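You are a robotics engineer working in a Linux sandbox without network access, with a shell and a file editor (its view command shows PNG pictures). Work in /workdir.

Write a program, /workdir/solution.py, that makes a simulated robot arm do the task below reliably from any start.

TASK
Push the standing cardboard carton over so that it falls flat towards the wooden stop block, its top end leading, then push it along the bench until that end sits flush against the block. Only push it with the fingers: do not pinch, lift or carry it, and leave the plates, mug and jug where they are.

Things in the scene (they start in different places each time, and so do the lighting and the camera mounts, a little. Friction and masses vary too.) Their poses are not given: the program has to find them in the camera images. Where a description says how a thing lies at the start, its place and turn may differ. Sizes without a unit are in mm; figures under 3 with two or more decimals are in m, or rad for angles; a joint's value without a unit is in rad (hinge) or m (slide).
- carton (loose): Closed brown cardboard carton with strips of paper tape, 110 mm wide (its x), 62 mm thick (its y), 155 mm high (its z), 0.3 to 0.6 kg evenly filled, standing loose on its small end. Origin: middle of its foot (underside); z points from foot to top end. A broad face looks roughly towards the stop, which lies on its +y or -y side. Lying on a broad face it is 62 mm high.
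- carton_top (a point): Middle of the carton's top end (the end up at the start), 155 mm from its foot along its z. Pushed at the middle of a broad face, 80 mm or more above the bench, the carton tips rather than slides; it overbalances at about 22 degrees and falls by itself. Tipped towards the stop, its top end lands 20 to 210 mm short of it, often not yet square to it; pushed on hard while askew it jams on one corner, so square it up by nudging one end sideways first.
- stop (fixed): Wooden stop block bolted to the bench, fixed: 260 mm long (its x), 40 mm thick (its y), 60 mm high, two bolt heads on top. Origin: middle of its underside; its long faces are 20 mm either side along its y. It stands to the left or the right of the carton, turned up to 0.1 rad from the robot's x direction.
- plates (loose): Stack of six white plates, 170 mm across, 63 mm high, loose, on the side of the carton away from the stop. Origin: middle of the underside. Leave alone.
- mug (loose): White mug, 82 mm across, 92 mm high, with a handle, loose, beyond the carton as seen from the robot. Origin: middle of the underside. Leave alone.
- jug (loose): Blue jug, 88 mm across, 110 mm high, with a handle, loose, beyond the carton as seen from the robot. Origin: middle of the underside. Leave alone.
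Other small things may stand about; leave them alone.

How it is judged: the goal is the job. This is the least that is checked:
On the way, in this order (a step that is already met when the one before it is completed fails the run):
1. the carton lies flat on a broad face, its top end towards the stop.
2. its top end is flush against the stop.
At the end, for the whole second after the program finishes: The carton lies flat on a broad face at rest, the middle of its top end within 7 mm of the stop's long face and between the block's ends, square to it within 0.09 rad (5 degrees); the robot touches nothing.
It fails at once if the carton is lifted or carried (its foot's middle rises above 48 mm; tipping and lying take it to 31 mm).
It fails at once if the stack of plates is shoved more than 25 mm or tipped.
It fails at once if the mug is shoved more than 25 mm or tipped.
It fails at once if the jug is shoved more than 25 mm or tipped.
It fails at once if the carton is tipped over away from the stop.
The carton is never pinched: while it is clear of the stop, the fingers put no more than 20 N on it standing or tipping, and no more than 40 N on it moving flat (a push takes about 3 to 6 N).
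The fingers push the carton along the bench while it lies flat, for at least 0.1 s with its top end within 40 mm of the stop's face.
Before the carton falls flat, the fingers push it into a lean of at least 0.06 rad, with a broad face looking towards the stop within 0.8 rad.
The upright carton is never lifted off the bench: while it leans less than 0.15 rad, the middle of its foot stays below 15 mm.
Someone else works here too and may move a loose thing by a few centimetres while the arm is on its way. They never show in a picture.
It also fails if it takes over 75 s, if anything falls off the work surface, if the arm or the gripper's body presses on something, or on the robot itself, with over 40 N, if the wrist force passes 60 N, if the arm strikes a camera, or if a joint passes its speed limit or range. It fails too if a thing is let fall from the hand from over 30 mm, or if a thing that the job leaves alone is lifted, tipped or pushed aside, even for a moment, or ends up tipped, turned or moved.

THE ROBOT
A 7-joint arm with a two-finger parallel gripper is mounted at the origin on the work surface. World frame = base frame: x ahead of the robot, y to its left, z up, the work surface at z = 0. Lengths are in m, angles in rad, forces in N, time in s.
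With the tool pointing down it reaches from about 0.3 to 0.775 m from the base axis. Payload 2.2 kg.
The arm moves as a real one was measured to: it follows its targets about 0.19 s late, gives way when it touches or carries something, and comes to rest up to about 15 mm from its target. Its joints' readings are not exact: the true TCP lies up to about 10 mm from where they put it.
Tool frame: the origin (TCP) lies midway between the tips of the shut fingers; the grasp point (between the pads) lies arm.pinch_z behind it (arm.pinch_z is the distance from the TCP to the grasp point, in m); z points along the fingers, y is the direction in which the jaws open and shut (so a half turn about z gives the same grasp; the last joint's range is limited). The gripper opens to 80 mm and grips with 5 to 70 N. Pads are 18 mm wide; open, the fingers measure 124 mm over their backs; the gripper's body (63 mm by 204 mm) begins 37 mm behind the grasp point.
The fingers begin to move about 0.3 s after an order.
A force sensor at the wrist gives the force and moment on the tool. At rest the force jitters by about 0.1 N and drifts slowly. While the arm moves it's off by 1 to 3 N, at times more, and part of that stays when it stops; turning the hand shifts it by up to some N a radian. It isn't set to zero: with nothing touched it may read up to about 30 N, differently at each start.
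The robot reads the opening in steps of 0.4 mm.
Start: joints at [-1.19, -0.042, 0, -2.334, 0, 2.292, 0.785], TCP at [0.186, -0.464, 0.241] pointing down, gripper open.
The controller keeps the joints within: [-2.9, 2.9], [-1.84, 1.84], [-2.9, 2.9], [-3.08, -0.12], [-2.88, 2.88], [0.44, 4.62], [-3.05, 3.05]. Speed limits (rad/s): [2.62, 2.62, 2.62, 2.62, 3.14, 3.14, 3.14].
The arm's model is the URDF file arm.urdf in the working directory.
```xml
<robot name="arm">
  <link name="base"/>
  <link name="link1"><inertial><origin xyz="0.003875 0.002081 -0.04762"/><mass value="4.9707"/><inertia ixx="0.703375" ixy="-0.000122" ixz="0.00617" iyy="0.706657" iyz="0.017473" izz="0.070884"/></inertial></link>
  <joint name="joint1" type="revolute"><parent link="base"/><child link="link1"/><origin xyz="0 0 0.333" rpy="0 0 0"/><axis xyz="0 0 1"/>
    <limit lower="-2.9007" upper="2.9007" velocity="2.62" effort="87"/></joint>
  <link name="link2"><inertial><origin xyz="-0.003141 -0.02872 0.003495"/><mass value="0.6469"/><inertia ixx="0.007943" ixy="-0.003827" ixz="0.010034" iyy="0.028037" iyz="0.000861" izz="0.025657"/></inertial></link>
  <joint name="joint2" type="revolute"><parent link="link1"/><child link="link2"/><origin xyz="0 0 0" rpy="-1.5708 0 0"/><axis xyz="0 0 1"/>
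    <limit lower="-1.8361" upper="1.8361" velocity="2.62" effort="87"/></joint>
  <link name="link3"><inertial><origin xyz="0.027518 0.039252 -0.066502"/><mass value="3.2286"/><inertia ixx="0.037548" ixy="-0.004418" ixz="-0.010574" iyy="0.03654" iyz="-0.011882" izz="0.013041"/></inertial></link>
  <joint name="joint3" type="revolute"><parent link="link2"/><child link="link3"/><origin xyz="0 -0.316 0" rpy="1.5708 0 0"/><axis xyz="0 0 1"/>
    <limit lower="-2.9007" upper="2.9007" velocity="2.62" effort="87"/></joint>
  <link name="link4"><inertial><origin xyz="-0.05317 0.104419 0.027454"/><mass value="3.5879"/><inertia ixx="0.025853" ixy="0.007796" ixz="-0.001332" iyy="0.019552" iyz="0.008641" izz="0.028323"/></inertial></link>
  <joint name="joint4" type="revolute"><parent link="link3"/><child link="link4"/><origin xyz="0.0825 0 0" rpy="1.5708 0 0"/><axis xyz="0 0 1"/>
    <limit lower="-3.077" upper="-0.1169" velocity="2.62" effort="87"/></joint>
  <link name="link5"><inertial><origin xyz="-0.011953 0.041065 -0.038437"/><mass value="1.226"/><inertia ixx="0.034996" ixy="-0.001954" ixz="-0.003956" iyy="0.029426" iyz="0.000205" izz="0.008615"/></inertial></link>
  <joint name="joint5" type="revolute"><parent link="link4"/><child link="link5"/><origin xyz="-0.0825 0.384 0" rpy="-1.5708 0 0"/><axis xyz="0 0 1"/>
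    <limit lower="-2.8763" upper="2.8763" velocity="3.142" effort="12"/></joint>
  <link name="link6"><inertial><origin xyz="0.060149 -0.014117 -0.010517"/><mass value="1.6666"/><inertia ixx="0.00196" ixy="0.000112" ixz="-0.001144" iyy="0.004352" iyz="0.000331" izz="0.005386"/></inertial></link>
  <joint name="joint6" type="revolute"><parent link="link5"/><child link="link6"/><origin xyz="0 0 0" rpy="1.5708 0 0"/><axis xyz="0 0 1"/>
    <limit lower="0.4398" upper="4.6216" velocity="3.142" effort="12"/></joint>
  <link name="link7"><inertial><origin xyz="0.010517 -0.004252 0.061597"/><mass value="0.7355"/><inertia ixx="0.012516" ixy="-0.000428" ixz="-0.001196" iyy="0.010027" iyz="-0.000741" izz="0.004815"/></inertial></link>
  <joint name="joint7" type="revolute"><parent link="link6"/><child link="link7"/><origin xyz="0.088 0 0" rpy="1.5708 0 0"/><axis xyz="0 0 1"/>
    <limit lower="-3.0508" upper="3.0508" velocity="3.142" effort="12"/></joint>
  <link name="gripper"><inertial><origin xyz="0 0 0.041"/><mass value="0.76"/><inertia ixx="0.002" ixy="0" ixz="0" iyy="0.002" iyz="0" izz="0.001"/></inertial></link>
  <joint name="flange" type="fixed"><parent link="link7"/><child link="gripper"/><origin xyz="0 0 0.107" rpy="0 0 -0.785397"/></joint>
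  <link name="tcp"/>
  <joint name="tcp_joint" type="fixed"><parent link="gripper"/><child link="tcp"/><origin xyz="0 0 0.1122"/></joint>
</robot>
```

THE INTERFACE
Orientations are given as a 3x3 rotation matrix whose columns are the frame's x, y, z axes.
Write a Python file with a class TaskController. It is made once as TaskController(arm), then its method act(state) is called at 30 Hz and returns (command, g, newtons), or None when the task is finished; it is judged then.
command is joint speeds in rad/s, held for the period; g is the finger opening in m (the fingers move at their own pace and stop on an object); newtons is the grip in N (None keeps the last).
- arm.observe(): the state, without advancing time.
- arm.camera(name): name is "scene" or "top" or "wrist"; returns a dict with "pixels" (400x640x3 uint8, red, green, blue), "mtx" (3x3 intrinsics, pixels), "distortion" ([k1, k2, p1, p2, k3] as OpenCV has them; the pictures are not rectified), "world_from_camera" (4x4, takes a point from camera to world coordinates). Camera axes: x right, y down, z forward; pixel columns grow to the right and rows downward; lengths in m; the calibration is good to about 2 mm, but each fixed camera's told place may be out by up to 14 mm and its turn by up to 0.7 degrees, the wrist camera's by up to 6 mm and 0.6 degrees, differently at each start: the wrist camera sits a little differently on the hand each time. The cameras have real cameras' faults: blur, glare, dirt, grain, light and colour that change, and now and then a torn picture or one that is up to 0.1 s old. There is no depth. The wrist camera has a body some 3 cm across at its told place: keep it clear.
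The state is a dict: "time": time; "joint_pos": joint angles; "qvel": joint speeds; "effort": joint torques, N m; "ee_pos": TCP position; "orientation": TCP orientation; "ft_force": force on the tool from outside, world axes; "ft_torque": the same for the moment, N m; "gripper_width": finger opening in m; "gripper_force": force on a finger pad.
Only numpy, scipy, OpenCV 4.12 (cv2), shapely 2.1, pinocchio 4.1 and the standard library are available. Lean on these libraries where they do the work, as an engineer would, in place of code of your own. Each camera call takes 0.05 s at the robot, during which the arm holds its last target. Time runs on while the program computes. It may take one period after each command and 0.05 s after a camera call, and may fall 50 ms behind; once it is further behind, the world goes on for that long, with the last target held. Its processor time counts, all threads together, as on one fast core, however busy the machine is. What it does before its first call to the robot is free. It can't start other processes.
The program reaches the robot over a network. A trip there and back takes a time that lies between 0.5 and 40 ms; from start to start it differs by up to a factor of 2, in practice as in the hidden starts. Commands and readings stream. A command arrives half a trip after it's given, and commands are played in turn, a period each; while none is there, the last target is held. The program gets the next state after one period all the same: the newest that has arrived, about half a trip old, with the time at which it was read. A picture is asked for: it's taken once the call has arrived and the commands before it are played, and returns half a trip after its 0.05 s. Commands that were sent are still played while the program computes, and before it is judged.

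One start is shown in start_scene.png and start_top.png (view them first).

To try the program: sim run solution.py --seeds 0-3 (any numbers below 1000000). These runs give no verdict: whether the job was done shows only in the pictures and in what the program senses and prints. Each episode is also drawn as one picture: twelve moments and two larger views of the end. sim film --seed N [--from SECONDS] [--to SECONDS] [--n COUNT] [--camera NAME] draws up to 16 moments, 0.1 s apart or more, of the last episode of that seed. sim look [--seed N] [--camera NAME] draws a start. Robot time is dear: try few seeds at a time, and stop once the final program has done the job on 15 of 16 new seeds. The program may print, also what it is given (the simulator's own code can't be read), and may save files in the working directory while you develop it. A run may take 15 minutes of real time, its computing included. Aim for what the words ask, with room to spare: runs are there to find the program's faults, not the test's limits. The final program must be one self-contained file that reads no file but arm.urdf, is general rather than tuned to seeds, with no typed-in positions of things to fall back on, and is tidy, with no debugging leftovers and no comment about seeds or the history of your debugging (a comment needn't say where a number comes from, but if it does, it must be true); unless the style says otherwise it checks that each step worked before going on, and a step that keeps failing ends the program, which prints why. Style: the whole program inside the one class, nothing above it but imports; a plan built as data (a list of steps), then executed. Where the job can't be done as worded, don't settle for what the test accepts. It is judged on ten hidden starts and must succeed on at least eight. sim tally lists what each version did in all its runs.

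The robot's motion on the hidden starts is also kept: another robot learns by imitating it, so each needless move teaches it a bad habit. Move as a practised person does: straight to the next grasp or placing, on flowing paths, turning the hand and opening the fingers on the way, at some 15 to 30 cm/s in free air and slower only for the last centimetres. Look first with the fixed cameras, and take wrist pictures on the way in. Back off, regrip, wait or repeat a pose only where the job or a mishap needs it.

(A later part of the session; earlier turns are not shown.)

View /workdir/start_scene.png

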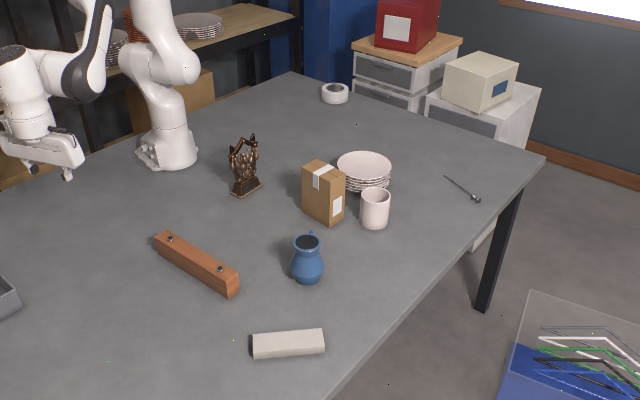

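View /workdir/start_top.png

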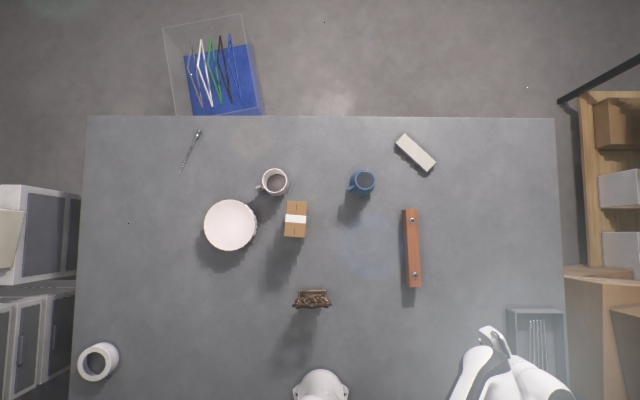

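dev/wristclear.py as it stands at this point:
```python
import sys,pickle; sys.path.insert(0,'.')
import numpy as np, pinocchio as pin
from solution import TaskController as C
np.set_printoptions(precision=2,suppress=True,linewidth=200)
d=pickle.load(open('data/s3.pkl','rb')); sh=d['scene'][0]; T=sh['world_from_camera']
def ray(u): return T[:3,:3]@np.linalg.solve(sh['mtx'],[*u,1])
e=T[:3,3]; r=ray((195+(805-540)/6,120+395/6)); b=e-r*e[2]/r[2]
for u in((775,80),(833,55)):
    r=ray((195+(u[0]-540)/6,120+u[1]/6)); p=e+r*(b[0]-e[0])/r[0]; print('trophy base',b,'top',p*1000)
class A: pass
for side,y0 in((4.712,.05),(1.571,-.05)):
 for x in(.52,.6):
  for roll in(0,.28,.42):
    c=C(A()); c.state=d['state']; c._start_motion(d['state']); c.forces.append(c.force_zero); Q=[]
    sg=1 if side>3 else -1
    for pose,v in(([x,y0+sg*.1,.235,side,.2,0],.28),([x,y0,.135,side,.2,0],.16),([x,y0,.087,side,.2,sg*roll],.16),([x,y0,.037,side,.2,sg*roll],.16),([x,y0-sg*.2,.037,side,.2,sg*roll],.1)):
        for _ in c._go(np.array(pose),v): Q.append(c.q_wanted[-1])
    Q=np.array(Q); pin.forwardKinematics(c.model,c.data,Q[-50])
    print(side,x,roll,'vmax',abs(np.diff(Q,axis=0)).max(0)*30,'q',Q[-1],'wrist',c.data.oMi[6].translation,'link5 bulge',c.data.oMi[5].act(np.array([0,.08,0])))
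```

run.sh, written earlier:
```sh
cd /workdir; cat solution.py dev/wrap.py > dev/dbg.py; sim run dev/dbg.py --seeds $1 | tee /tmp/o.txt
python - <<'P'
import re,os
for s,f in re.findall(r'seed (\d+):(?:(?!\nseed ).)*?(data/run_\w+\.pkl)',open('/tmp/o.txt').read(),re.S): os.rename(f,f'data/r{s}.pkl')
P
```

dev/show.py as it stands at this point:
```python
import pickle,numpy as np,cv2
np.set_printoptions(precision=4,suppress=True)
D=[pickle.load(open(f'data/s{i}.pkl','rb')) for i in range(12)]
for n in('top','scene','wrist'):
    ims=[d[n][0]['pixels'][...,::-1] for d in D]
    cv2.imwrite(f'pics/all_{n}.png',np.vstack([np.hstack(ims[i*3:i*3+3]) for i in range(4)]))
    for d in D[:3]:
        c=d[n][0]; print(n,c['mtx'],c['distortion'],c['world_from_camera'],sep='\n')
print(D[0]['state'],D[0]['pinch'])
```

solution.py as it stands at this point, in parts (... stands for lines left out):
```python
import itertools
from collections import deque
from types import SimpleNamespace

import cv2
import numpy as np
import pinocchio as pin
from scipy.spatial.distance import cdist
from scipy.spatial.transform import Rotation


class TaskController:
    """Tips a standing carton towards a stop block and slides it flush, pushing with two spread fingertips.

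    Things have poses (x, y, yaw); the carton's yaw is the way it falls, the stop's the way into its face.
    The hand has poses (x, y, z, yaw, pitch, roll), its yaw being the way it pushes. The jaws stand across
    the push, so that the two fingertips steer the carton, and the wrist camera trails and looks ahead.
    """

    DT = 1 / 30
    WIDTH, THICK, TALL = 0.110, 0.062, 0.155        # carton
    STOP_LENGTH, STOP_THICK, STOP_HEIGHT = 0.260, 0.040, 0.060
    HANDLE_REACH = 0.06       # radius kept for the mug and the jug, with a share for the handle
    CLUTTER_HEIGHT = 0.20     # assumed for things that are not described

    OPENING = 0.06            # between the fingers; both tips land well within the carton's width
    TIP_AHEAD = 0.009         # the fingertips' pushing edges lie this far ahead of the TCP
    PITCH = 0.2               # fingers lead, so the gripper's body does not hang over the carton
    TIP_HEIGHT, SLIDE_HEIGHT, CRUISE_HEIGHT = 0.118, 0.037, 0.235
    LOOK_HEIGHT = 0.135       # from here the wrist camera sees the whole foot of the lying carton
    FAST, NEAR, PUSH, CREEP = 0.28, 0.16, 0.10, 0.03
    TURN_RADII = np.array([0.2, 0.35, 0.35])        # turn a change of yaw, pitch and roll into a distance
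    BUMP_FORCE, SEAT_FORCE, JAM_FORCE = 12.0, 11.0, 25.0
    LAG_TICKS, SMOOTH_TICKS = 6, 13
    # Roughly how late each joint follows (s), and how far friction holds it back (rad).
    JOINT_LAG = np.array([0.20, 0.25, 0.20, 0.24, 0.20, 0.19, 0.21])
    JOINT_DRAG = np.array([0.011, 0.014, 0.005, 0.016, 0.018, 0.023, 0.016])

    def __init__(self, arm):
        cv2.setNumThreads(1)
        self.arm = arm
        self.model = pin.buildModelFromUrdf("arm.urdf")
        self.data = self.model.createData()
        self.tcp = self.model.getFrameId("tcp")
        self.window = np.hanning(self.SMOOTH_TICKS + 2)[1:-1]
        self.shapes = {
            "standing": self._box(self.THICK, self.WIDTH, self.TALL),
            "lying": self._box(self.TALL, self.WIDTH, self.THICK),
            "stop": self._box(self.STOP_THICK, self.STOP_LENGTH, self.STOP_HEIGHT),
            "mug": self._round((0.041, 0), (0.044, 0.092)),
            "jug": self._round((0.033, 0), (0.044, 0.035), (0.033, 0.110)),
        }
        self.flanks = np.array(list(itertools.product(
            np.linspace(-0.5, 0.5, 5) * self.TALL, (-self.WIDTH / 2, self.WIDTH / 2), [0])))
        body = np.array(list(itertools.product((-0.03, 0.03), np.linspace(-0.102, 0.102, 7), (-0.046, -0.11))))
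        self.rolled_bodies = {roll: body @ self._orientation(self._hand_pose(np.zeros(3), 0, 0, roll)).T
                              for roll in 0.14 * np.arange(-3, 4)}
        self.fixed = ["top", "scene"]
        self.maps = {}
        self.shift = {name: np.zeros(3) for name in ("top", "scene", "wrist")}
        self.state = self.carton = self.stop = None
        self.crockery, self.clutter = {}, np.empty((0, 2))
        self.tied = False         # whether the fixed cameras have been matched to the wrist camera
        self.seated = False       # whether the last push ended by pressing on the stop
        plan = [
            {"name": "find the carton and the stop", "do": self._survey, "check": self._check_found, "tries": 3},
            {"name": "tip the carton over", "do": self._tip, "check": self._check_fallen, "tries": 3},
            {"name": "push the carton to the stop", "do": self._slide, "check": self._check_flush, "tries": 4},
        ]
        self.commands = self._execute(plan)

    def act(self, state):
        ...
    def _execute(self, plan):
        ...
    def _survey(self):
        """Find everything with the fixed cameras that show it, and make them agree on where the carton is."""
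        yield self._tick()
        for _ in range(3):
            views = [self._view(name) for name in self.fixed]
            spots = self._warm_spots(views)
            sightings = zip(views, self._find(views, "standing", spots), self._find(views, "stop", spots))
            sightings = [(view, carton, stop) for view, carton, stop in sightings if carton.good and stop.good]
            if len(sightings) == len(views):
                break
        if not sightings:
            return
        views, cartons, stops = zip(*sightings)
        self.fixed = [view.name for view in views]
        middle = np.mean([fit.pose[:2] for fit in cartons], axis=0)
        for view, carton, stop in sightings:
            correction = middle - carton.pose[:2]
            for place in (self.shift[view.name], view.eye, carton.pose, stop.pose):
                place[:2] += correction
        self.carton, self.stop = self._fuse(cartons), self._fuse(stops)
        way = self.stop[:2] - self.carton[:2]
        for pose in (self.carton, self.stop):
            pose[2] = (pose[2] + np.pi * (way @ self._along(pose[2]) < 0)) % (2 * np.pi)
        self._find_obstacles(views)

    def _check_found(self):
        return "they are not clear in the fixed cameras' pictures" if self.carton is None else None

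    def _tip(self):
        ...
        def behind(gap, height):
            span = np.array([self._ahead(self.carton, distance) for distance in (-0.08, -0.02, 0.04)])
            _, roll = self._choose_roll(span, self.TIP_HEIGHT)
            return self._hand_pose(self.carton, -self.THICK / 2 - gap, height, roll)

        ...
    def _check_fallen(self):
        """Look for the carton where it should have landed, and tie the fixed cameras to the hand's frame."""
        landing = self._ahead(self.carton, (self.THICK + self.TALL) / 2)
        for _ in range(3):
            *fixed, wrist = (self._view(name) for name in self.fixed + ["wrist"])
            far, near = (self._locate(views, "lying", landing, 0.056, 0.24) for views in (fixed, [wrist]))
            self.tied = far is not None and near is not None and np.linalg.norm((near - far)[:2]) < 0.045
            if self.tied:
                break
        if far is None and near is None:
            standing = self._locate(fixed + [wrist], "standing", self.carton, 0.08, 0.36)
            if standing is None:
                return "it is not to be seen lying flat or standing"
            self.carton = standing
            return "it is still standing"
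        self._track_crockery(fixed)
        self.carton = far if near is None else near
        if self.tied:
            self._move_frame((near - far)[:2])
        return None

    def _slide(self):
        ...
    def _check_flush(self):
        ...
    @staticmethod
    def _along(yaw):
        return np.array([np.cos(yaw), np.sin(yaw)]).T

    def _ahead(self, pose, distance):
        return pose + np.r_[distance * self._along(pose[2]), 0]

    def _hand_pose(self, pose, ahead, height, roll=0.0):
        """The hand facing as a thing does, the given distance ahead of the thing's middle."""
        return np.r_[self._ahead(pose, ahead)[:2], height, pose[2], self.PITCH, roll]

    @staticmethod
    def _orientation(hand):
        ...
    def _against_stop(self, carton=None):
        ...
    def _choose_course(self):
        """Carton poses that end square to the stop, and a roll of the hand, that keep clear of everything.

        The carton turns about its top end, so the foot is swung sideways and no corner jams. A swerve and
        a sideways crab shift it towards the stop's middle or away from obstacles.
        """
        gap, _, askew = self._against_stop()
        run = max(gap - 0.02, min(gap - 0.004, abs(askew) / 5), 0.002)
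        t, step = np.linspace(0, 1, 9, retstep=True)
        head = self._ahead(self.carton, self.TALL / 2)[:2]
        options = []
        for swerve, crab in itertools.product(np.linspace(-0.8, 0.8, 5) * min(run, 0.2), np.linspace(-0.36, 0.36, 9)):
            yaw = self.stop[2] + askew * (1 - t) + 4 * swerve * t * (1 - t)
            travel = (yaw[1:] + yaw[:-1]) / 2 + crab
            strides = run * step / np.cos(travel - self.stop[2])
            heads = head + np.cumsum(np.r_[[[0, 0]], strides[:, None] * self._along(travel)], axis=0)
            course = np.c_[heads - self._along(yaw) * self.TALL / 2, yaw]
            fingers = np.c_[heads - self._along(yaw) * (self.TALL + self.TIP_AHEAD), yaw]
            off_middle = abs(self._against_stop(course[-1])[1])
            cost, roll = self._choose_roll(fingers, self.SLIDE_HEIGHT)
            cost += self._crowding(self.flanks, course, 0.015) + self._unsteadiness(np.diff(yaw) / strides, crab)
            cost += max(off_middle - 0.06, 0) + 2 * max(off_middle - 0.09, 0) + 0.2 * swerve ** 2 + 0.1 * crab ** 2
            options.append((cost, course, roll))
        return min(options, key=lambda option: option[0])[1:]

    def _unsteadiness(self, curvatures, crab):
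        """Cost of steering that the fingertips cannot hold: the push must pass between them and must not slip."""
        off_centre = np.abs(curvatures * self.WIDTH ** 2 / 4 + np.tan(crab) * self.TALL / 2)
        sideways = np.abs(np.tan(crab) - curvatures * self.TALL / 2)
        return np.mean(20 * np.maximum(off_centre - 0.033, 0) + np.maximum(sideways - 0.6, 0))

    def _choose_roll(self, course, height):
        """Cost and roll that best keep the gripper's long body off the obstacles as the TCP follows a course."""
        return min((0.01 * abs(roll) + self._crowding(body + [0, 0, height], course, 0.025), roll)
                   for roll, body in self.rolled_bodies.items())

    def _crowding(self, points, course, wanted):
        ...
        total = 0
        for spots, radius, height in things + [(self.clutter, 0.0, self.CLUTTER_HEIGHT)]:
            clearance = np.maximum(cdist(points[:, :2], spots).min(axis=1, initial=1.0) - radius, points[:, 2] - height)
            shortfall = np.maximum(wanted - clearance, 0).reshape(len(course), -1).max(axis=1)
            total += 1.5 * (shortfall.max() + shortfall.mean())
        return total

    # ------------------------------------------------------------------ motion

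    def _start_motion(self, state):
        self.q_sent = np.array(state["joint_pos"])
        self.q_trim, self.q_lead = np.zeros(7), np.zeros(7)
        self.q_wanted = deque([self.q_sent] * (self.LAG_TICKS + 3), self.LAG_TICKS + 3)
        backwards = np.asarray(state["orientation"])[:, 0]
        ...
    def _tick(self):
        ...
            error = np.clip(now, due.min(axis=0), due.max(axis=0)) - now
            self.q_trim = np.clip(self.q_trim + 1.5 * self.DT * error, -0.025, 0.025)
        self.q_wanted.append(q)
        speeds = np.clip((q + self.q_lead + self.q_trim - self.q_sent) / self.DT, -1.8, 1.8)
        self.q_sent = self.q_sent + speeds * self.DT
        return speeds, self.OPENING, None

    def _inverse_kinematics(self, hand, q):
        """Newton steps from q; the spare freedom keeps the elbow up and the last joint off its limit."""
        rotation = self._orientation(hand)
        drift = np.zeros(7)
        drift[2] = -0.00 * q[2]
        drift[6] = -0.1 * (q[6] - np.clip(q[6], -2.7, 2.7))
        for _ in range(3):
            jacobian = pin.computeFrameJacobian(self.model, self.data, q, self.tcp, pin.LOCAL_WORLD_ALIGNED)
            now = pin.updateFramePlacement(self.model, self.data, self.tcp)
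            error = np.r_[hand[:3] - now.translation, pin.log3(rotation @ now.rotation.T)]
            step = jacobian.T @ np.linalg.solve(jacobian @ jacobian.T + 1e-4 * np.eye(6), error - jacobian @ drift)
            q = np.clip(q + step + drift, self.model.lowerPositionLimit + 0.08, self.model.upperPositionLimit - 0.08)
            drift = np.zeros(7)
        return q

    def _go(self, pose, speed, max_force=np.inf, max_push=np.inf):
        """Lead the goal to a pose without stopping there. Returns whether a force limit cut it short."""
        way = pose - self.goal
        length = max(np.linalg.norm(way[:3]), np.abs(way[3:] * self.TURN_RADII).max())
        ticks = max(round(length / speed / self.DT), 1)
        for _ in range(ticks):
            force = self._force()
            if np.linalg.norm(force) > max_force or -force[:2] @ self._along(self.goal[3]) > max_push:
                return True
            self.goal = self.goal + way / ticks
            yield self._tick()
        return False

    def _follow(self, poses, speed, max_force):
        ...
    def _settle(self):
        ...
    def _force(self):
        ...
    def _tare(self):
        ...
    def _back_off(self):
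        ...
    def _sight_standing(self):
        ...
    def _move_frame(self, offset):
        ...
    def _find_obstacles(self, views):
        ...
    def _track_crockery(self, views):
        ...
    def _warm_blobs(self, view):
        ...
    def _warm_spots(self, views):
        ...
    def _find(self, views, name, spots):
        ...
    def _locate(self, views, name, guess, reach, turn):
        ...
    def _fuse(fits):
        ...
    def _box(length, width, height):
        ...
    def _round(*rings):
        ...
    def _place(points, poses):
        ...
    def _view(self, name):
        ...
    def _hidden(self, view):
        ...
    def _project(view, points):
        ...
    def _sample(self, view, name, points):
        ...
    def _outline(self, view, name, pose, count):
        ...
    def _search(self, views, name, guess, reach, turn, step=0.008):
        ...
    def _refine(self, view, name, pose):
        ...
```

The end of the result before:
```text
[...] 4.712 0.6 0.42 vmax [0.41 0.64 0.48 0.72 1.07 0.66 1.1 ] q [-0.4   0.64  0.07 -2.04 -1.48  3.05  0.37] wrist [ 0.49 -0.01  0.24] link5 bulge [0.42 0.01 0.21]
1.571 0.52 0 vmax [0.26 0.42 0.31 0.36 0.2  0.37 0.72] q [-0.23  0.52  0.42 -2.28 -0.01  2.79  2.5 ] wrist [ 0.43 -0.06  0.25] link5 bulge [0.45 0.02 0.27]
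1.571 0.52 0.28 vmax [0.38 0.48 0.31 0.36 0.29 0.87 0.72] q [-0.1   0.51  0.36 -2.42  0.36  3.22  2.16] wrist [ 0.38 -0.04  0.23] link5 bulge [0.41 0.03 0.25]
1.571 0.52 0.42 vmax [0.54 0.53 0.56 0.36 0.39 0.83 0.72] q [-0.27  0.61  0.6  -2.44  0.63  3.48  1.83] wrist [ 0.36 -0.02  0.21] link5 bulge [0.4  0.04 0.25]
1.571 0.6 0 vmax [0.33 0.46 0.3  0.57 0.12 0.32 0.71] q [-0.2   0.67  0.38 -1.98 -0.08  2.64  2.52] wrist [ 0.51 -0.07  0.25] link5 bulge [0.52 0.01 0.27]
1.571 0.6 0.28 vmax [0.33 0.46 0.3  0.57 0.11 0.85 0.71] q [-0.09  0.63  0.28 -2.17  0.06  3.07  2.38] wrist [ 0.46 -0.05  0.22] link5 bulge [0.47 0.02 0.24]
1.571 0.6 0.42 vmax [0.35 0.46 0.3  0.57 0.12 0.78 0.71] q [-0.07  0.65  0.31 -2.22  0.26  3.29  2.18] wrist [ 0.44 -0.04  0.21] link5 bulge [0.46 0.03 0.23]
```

```bash
cd /workdir; python - <<'E'
s=open('solution.py').read()
def rep(a,b):
    global s
    assert s.count(a)==1,a
    s=s.replace(a,b)
def between(a,b,new):
    global s
    i=s.index(a); j=s.index(b,i); s=s[:i]+new+s[j:]
between("    def _inverse_kinematics","    def _go(",'''    def _inverse_kinematics(self, hand, q, steps=3):
        """Newton steps from q; the spare freedom keeps the forearm untwisted and the last joint off its limit."""
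        rotation = self._orientation(hand)
        drift = np.zeros(7)
        drift[4] = -0.05 * q[4]
        drift[6] = -0.1 * (q[6] - np.clip(q[6], -2.7, 2.7))
        for _ in range(steps):
            jacobian = pin.computeFrameJacobian(self.model, self.data, q, self.tcp, pin.LOCAL_WORLD_ALIGNED)
            now = pin.updateFramePlacement(self.model, self.data, self.tcp)
            error = np.r_[hand[:3] - now.translation, pin.log3(rotation @ now.rotation.T)]
            weighted = jacobian * self.JOINT_EASE
            step = weighted.T @ np.linalg.solve(weighted @ jacobian.T + 1e-4 * np.eye(6), error - jacobian @ drift)
            q = np.clip(q + step + drift, self.model.lowerPositionLimit + 0.08, self.model.upperPositionLimit - 0.08)
            drift = np.zeros(7)
        return q

''')
rep('''
    def __init__''','''    JOINT_EASE = np.array([1, 1, 1, 1, 0.1, 1, 1])  # how readily each joint is used

    def __init__''')
rep("HANDLE_REACH = 0.06       #","HANDLE_REACH = 0.055      #")
rep("CLUTTER_HEIGHT = 0.20     #","CLUTTER_HEIGHT = 0.19     #")
between("        self.rolled_bodies =","        self.fixed =",'''        self.bodies = {roll: body @ self._orientation(self._hand_pose(np.zeros(3), 0, 0, roll)).T
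                       for roll in 0.14 * np.arange(-3, 4)}
''')
rep("self._choose_roll(span, self.TIP_HEIGHT)","self._choose_roll(span, self.TIP_HEIGHT, self.bodies)")
rep("self._choose_roll(fingers, self.SLIDE_HEIGHT)","self._choose_roll(fingers, self.SLIDE_HEIGHT, bodies)")
rep('''        options = []
''','''        bodies = {roll: np.r_[body, self._wrist_underside(roll)] for roll, body in self.bodies.items()}
        options = []
''')
between("    def _choose_roll","    # ------------------------------------------------------------------ motion",'''    def _wrist_underside(self, roll):
        """Points under the wrist's links, which a roll brings low, relative to the TCP as the slide begins."""
        hand = self._hand_pose(self.carton, -self.TALL / 2 - self.TIP_AHEAD, self.SLIDE_HEIGHT, roll)
        pin.forwardKinematics(self.model, self.data, self._inverse_kinematics(hand, self.q_wanted[-1], 8))
        bowl = self._round((0.04, -0.045), (0.06, -0.015))[::2]
        points = np.concatenate([bowl + self.data.oMi[5].act(np.array([0, side, 0])) for side in (0.0, 0.08)])
        return self._place(points - hand[:3], np.array([0, 0, -hand[3]]))

    def _choose_roll(self, course, height, bodies):
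        """Cost and roll that best keep the gripper's long body off the obstacles as the TCP follows a course."""
        return min((0.01 * abs(roll) + 0.05 * roll ** 2 + self._crowding(body + [0, 0, height], course, 0.025), roll)
                   for roll, body in bodies.items())

    def _crowding(self, points, course, wanted):
        """Cost of points carried along a course falling short of the wanted clearance from the obstacles."""
        points = self._place(points, course).reshape(-1, 3)
        things = [(pose[None, :2], self.HANDLE_REACH, self.shapes[name][:, 2].max())
                  for name, pose in self.crockery.items()]
        total = 0
        for spots, radius, height in things + [(self.clutter, 0.0, self.CLUTTER_HEIGHT)]:
            clearance = np.maximum(cdist(points[:, :2], spots).min(axis=1, initial=1.0) - radius, points[:, 2] - height)
            squares = np.maximum(wanted - clearance, 0).reshape(len(course), -1).max(axis=1) ** 2
            total += 100 * (squares.max() + squares.mean())
        return total

''')
open('solution.py','w').write(s)
E
python dev/wristclear.py | tail -12
cat > dev/dry.py <<'E'
import sys,pickle,time; sys.path.insert(0,'.')
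import numpy as np, pinocchio as pin
from solution import TaskController as C
np.set_printoptions(precision=0,suppress=True,linewidth=200)
pts=np.array([(x,y,z) for x in(-.0315,0,.0315) for y in np.linspace(-.102,.102,21) for z in(-.046,-.07,-.11)])
for i in range(28):
  for dx in (0,-.025,.025):
    d=pickle.load(open(f'data/s{i}.pkl','rb'))
    class A:
        def camera(s,n): return d[n][0]
    c=C(A()); c.state=d['state']; c._start_motion(d['state']); c.forces.append(c.force_zero); list(c._survey()); c.carton[0]+=dx; c._sight_standing=lambda:True
    Q=[c.q_wanted[-1] for _ in c._tip()]; c.carton=c._ahead(c.carton,.114); c._back_off=lambda:iter(())
    t=time.process_time(); course,roll=c._choose_course(); t=time.process_time()-t; Q+=[c.q_wanted[-1] for _ in c._slide()][:-45]
    Q=np.array(Q); B=[];S=[]
    for q in Q[::2]:
        pin.framesForwardKinematics(c.model,c.data,q); T=c.data.oMf[c.tcp]; B.append(pts@T.rotation.T+T.translation)
        S+=[c.data.oMi[5].act(np.array(p,float)) for p in((0,0,0),(0,.075,0),(0,.06,-.1),(0,0,-.2))]
    B=np.concatenate(B);S=np.array(S); box=lambda P:np.linalg.norm(P-np.clip(P,[.305,-.04,0],[.335,.08,.18]),axis=1).min()
    tro=min(box(B),box(S)-.055) if len(c.clutter) else .999
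    cl=lambda P,rr:min(np.maximum(np.linalg.norm(P[:,:2]-c.crockery[n][:2],axis=1)-r,P[:,2]-h).min() for n,r,h in(('mug',.041,.092),('jug',rr,.11)))
    F=c._place(c.flanks,course)
    r=np.array([tro,cl(B,.036),cl(F.reshape(-1,3),.044),cl(F[0],.044)])*1000
    if r[:3].min()<22 or abs(roll)>.2: print(i,dx,'roll %.2f'%roll,'trophy,body,carton,landing',r,'u %.0f'%(c._against_stop(course[-1])[1]*1000),'vmax %.2f q7 %.2f q5 %.2f t %.3f'%(abs(np.diff(Q,axis=0)).max()*30,abs(Q[:,6]).max(),abs(Q[:,4]).max(),t))
E
OMP_NUM_THREADS=1 python dev/dry.py
```

```text
4.712 0.52 0 vmax [0.84 0.64 0.77 0.58 0.67 0.4  0.63] q [ 0.21  0.52 -0.4  -2.28 -0.02  2.79 -0.9 ] wrist [0.44 0.05 0.26] link5 bulge [0.41 0.13 0.24]
4.712 0.52 0.28 vmax [1.24 0.64 1.26 0.58 0.67 0.94 0.63] q [ 0.14  0.51 -0.34 -2.44 -0.02  3.23 -0.87] wrist [0.38 0.04 0.23] link5 bulge [0.36 0.12 0.2 ]
4.712 0.52 0.42 vmax [1.24 0.64 1.26 0.58 0.67 0.85 0.63] q [ 0.09  0.55 -0.3  -2.49 -0.04  3.45 -0.84] wrist [0.36 0.04 0.21] link5 bulge [0.33 0.11 0.18]
4.712 0.6 0 vmax [1.13 0.55 0.75 0.69 0.5  0.36 0.66] q [ 0.14  0.66 -0.32 -1.98 -0.01  2.64 -0.89] wrist [0.51 0.06 0.26] link5 bulge [0.5  0.14 0.24]
4.712 0.6 0.28 vmax [1.13 0.55 0.75 0.69 0.5  0.87 0.66] q [ 0.11  0.63 -0.29 -2.17 -0.01  3.07 -0.86] wrist [0.46 0.05 0.22] link5 bulge [0.44 0.13 0.2 ]
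4.712 0.6 0.42 vmax [1.13 0.55 0.75 0.69 0.5  0.79 0.66] q [ 0.08  0.65 -0.27 -2.23 -0.02  3.29 -0.83] wrist [0.43 0.05 0.2 ] link5 bulge [0.42 0.12 0.18]
1.571 0.52 0 vmax [0.41 0.4  0.33 0.37 0.17 0.36 0.72] q [-0.22  0.52  0.41 -2.28 -0.    2.79  2.49] wrist [ 0.43 -0.06  0.26] link5 bulge [0.45 0.02 0.27]
1.571 0.52 0.28 vmax [0.42 0.43 0.46 0.37 0.16 0.88 0.72] q [-0.14  0.51  0.34 -2.44  0.01  3.23  2.45] wrist [ 0.38 -0.05  0.23] link5 bulge [0.4  0.02 0.25]
1.571 0.52 0.42 vmax [0.45 0.44 0.48 0.37 0.16 0.81 0.72] q [-0.09  0.55  0.3  -2.49  0.03  3.45  2.42] wrist [ 0.35 -0.05  0.21] link5 bulge [0.38 0.03 0.23]
1.571 0.6 0 vmax [0.32 0.47 0.28 0.57 0.11 0.32 0.71] q [-0.15  0.66  0.33 -1.98 -0.    2.64  2.47] wrist [ 0.51 -0.06  0.25] link5 bulge [0.52 0.01 0.27]
1.571 0.6 0.28 vmax [0.32 0.47 0.28 0.57 0.11 0.85 0.71] q [-0.11  0.63  0.29 -2.17  0.    3.07  2.43] wrist [ 0.46 -0.06  0.22] link5 bulge [0.47 0.02 0.24]
1.571 0.6 0.42 vmax [0.35 0.47 0.28 0.57 0.11 0.78 0.71] q [-0.08  0.65  0.27 -2.23  0.01  3.29  2.4 ] wrist [ 0.43 -0.05  0.2 ] link5 bulge [0.45 0.02 0.23]
7 0.025 roll 0.28 trophy,body,carton,landing [41. 42. 71. 82.] u 45 vmax 1.15 q7 1.02 q5 0.35 t 0.065
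8 0.025 roll -0.28 trophy,body,carton,landing [59. 38. 60. 60.] u -28 vmax 0.88 q7 2.54 q5 0.16 t 0.067
12 0.025 roll 0.28 trophy,body,carton,landing [53. 32. 75. 75.] u 46 vmax 1.13 q7 0.79 q5 0.32 t 0.105
14 0 roll 0.00 trophy,body,carton,landing [ 15.  78. 159. 159.] u 57 vmax 0.61 q7 2.47 q5 0.17 t 0.064
14 -0.025 roll 0.14 trophy,body,carton,landing [ 20.  96. 182. 182.] u 58 vmax 1.08 q7 2.49 q5 0.20 t 0.062
15 0.025 roll -0.28 trophy,body,carton,landing [25. 34. 56. 56.] u -23 vmax 0.88 q7 2.61 q5 0.18 t 0.065
21 0 roll -0.28 trophy,body,carton,landing [35.  8. 13. 13.] u -24 vmax 0.88 q7 2.65 q5 0.23 t 0.066
21 -0.025 roll -0.14 trophy,body,carton,landing [45. 11. 38. 38.] u 11 vmax 0.99 q7 2.66 q5 0.26 t 0.064
21 0.025 roll -0.42 trophy,body,carton,landing [ 30.  14. -12. -12.] u -33 vmax 0.81 q7 2.65 q5 0.19 t 0.065
22 0.025 roll -0.28 trophy,body,carton,landing [12. 30. 63. 65.] u 54 vmax 0.87 q7 2.58 q5 0.16 t 0.062
24 0.025 roll 0.28 trophy,body,carton,landing [43.  8. 29. 39.] u 9 vmax 1.12 q7 0.83 q5 0.33 t 0.132
27 0.025 roll 0.28 trophy,body,carton,landing [113.  39.  62.  62.] u 112 vmax 1.04 q7 0.80 q5 0.30 t 0.065
```

```bash
cd /workdir; python - <<'E'
s=open('solution.py').read()
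def rep(a,b):
    global s
    assert s.count(a)==1,a
    s=s.replace(a,b)
def between(a,b,new):
    global s
    i=s.index(a); j=s.index(b,i); s=s[:i]+new+s[j:]
rep("    JOINT_EASE = np.array([1, 1, 1, 1, 0.1, 1, 1])  # how readily each joint is used\n","")
rep("hand, q, steps=3):","hand, q):")
rep("range(steps)","range(3)")
rep("keeps the forearm untwisted and","keeps the elbow upright and")
rep("drift[4] = -0.05 * q[4]","drift[2] = -0.05 * q[2]")
rep('''            weighted = jacobian * self.JOINT_EASE
            step = weighted.T @ np.linalg.solve(weighted @''','''            step = jacobian.T @ np.linalg.solve(jacobian @''')
rep('''        pin.forwardKinematics(self.model, self.data, self._inverse_kinematics(hand, self.q_wanted[-1], 8))
''','''        q = self.q_wanted[-1]
        for pose in np.linspace(self.goal, hand, 8):
            q = self._inverse_kinematics(pose, q)
        pin.forwardKinematics(self.model, self.data, q)
''')
rep('''        total = 0
        for spots, radius, height in things + [(self.clutter, 0.0, self.CLUTTER_HEIGHT)]:
            clearance = np.maximum(cdist(points[:, :2], spots).min(axis=1, initial=1.0) - radius, points[:, 2] - height)
''','''        clearances = [np.maximum(cdist(points[:, :2], spots).min(axis=1, initial=1.0) - radius, points[:, 2] - height)
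                      for spots, radius, height in things + [(self.clutter, 0.0, self.CLUTTER_HEIGHT)]]
        clearances[-1] += 0.008         # clutter is taken as tall over its whole outline, which is generous already
        total = 0
        for clearance in clearances:
''')
open('solution.py','w').write(s)
E
OMP_NUM_THREADS=1 python dev/dry.py
```

```text
0 -0.025 roll 0.00 trophy,body,carton,landing [ 19.  65. 146. 146.] u -23 vmax 0.64 q7 0.79 q5 0.55 t 0.077
2 -0.025 roll 0.00 trophy,body,carton,landing [ 12. 118. 176. 176.] u -54 vmax 0.58 q7 0.79 q5 0.58 t 0.076
8 0.025 roll -0.28 trophy,body,carton,landing [72. 38. 60. 60.] u -28 vmax 0.85 q7 2.30 q5 0.58 t 0.071
10 0.025 roll 0.14 trophy,body,carton,landing [20. 33. 72. 72.] u 30 vmax 0.91 q7 0.79 q5 0.64 t 0.070
12 0.025 roll 0.28 trophy,body,carton,landing [32. 32. 75. 75.] u 40 vmax 0.76 q7 0.79 q5 0.79 t 0.141
14 0 roll 0.00 trophy,body,carton,landing [ 15.  78. 159. 159.] u 57 vmax 0.61 q7 2.05 q5 0.57 t 0.127
14 -0.025 roll 0.00 trophy,body,carton,landing [ 13. 102. 182. 182.] u 58 vmax 0.61 q7 2.05 q5 0.58 t 0.140
15 0.025 roll -0.28 trophy,body,carton,landing [52. 35. 56. 56.] u -18 vmax 0.83 q7 2.21 q5 0.79 t 0.125
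21 0 roll -0.42 trophy,body,carton,landing [18. 18. 13. 13.] u -19 vmax 0.87 q7 2.43 q5 0.56 t 0.071
21 -0.025 roll -0.28 trophy,body,carton,landing [29. 23. 38. 38.] u 11 vmax 0.89 q7 2.41 q5 0.62 t 0.068
21 0.025 roll -0.42 trophy,body,carton,landing [ 39.  14. -12. -12.] u -33 vmax 0.84 q7 2.45 q5 0.48 t 0.069
22 0.025 roll -0.28 trophy,body,carton,landing [40. 36. 65. 65.] u 48 vmax 0.92 q7 2.05 q5 1.00 t 0.113
23 -0.025 roll 0.00 trophy,body,carton,landing [ 16.  34.  85. 148.] u -59 vmax 0.64 q7 0.79 q5 0.53 t 0.108
24 0.025 roll 0.42 trophy,body,carton,landing [10. 22. 39. 39.] u 10 vmax 2.37 q7 0.94 q5 1.81 t 0.073
27 0.025 roll 0.28 trophy,body,carton,landing [92. 39. 62. 62.] u 112 vmax 0.84 q7 0.79 q5 0.56 t 0.075
```

```bash
cd /workdir; python - <<'E'
s=open('solution.py').read()
def rep(a,b):
    global s
    assert s.count(a)==1,a
    s=s.replace(a,b)
def between(a,b,new):
    global s
    i=s.index(a); j=s.index(b,i); s=s[:i]+new+s[j:]
rep("        bodies = {roll: np.r_[body, self._wrist_underside(roll)] for roll, body in self.bodies.items()}\n","        bodies = self._sliding_bodies()\n")
between("    def _wrist_underside","    def _choose_roll",'''    def _sliding_bodies(self):
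        """For each roll that does not wring the forearm: the gripper's body and the wrist links it brings low."""
        bowl = self._round((0.04, -0.045), (0.06, -0.015))[::2]
        bodies = {}
        for roll, body in self.bodies.items():
            hand = self._hand_pose(self.carton, -self.TALL / 2 - self.TIP_AHEAD, self.SLIDE_HEIGHT, roll)
            q = self.q_wanted[-1]
            for pose in np.linspace(self.goal, hand, 8):
                q = self._inverse_kinematics(pose, q)
            if roll == 0 or abs(q[4]) < 1.2:
                pin.forwardKinematics(self.model, self.data, q)
                wrist = np.concatenate([bowl + self.data.oMi[5].act(np.array([0, side, 0])) for side in (0.0, 0.08)])
                bodies[roll] = np.r_[body, self._place(wrist - hand[:3], np.array([0, 0, -hand[3]]))]
        return bodies

''')
rep('''        yield self._tick()
        for _ in range(3):
            views''','''        yield self._tick()
        self.carton = self.stop = None
        for _ in range(3):
            views''')
rep('''        return "they are not clear in the fixed cameras' pictures" if self.carton is None else None
''','''        if self.carton is None:
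            return "the carton and the stop are not clear in the fixed cameras' pictures"
        landing = MultiPoint(self._place(self.flanks, self._landing())).convex_hull
        for name, pose in self.crockery.items():
            if landing.distance(Point(pose[:2])) < 0.03:
                return f"the carton would fall on the {name}"
        return None
''')
rep("        landing = self._ahead(self.carton, (self.THICK + self.TALL) / 2)\n","")
rep('"lying", landing, 0.056','"lying", self._landing(), 0.056')
rep('''    def _hand_pose(self''','''    def _landing(self):
        """Where the standing carton will lie once it has tipped over its front edge."""
        return self._ahead(self.carton, (self.THICK + self.TALL) / 2)

    def _hand_pose(self''')
rep('"find the carton and the stop"','"find a clear way to the stop"')
rep("import Rotation\n","import Rotation\nfrom shapely import MultiPoint, Point\n")
open('solution.py','w').write(s)
E
awk 'length>120' solution.py; OMP_NUM_THREADS=1 python dev/dry.py | grep -E '^(21|24|22)';  bash dev/run.sh 202,21,201 | grep -v -e drawn -e printed -e standing; python dev/audit.py 202 21 201
python - <<'E'
import pickle,numpy as np
L=pickle.load(open('/workdir/data/r202.pkl','rb'))['log']
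print(' '.join('%.1f:%d'%(b['time'],100*np.linalg.norm(b['ee_pos']-a['ee_pos'])/(b['time']-a['time'])) for a,b in zip(L[::4],L[4::4])))
E
```

```text
21 0 roll -0.42 trophy,body,carton,landing [18. 18. 13. 13.] u -19 vmax 0.87 q7 2.43 q5 0.56 t 0.121
21 -0.025 roll -0.28 trophy,body,carton,landing [29. 23. 38. 38.] u 11 vmax 0.89 q7 2.41 q5 0.62 t 0.141
21 0.025 roll -0.42 trophy,body,carton,landing [ 39.  14. -12. -12.] u -33 vmax 0.84 q7 2.45 q5 0.48 t 0.138
22 0.025 roll -0.28 trophy,body,carton,landing [40. 36. 65. 65.] u 48 vmax 0.92 q7 2.05 q5 1.00 t 0.070
24 0.025 roll 0.42 trophy,body,carton,landing [10. 22. 39. 39.] u 10 vmax 2.37 q7 0.94 q5 1.81 t 0.138
seed 202: ran (12.81 s, 0.24 s of it while the program computed)
  peaks (forces smoothed over 0.04 s; joint_speed as a share of its limit): {'wrist_N': 14.16, 'joint_speed': 0.22}
    5.38 lying ['top', 'scene'] [ 0.557 -0.086  4.832] [ 0.001 -0.011 -0.034]
    5.38 lying ['wrist'] [ 0.554 -0.084  4.821] [-0.002 -0.009 -0.045]
      course [0.202 0.001 0.041] -> [ 0.02  -0.036  0.   ] roll 0.0 {'mug': array([0.749, 0.111]), 'jug': array([ 0.709, -0.107])}
    9.79   back off True [-4.558 11.103  3.244] by hand [ 0.008 -0.038 -0.   ]
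    11.19 lying ['top', 'scene', 'wrist'] [ 0.538 -0.285  4.773] [ 0.006 -0.005 -0.007]
    Done: gap 2.3 mm, -32 mm off the stop's middle, -0.007 rad off square.
    data/run_f1130e.pkl
seed 21: ran (12.58 s, 0.4 s of it while the program computed)
  peaks (forces smoothed over 0.04 s; joint_speed as a share of its limit): {'wrist_N': 16.86, 'joint_speed': 0.27}
    4.96 lying ['top', 'scene'] [0.596 0.124 1.307] [ 0.001  0.02  -0.021]
    4.96 lying ['wrist'] [0.598 0.11  1.337] [0.003 0.006 0.009]
      course [ 0.147 -0.042 -0.16 ] -> [ 0.02  -0.018  0.   ] roll -0.42 {'mug': array([0.714, 0.129]), 'jug': array([ 0.738, -0.095])}
    9.57   back off True [ -1.795 -11.269   9.395] by hand [ 0.004 -0.021 -0.   ]
    10.97 lying ['top', 'scene', 'wrist'] [0.594 0.252 1.512] [-0.006  0.     0.015]
    Done: gap 4.4 mm, -14 mm off the stop's middle, 0.015 rad off square.
    data/run_a59ae7.pkl
seed 201: ran (12.86 s, 0.26 s of it while the program computed)
  peaks (forces smoothed over 0.04 s; joint_speed as a share of its limit): {'wrist_N': 12.89, 'joint_speed': 0.26}
    5.17 lying ['top', 'scene'] [0.608 0.158 1.664] [-0.001  0.015 -0.008]
    5.17 lying ['wrist'] [0.61  0.149 1.67 ] [ 0.001  0.006 -0.001]
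      course [ 0.127 -0.104  0.096] -> [ 0.02  -0.062  0.   ] roll -0.42 {'mug': array([0.755, 0.091]), 'jug': array([ 0.719, -0.081])}
    9.80   back off True [ -1.559 -11.325   3.721] by hand [ 0.003 -0.067 -0.   ]
    11.23 lying ['top', 'scene', 'wrist'] [0.567 0.277 1.585] [0.003 0.003 0.011]
    Done: gap -0.6 mm, -68 mm off the stop's middle, 0.011 rad off square.
    data/run_e20a34.pkl
3 run
0.5:0 0.6:0 0.7:7 0.8:19 1.0:27 1.1:29 1.2:28 1.4:27 1.5:26 1.6:27 1.8:27 1.9:28 2.0:28 2.2:28 2.3:27 2.5:27 2.6:27 2.7:27 2.9:26 3.0:26 3.1:23 3.3:14 3.5:17 3.6:17 3.8:15 3.9:10 4.0:8 4.2:13 4.3:12 4.5:12 4.6:10 4.7:9 4.8:8 5.0:8 5.1:2 5.2:11 5.4:12 5.8:0 5.9:0 6.0:5 6.2:12 6.3:17 6.4:17 6.6:14 6.7:11 6.8:8 7.0:9 7.1:10 7.2:10 7.4:10 7.5:9 7.6:9 7.8:9 7.9:10 8.0:10 8.2:9 8.3:9 8.4:9 8.6:9 8.7:8 8.8:5 9.0:2 9.1:2 9.2:1 9.4:0 9.5:0 9.6:0 9.8:0 9.9:0 10.0:0 10.2:0 10.3:2 10.4:10 10.6:11 10.7:12 10.8:19 11.0:18 11.1:15
Traceback (most recent call last):
  File "/workdir/dev/audit.py", line 19, in <module>
    low=[k for k in range(8,len(L)) if L[k-6]['ref'][2]<.037]; tip=[k for k in range(8,low[0]) if L[k]['time']<d['shots'][-6][0] and L[k-6]['ref'][2]<.135]
                                                                                       ~~~^^^
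IndexError: list index out of range
```

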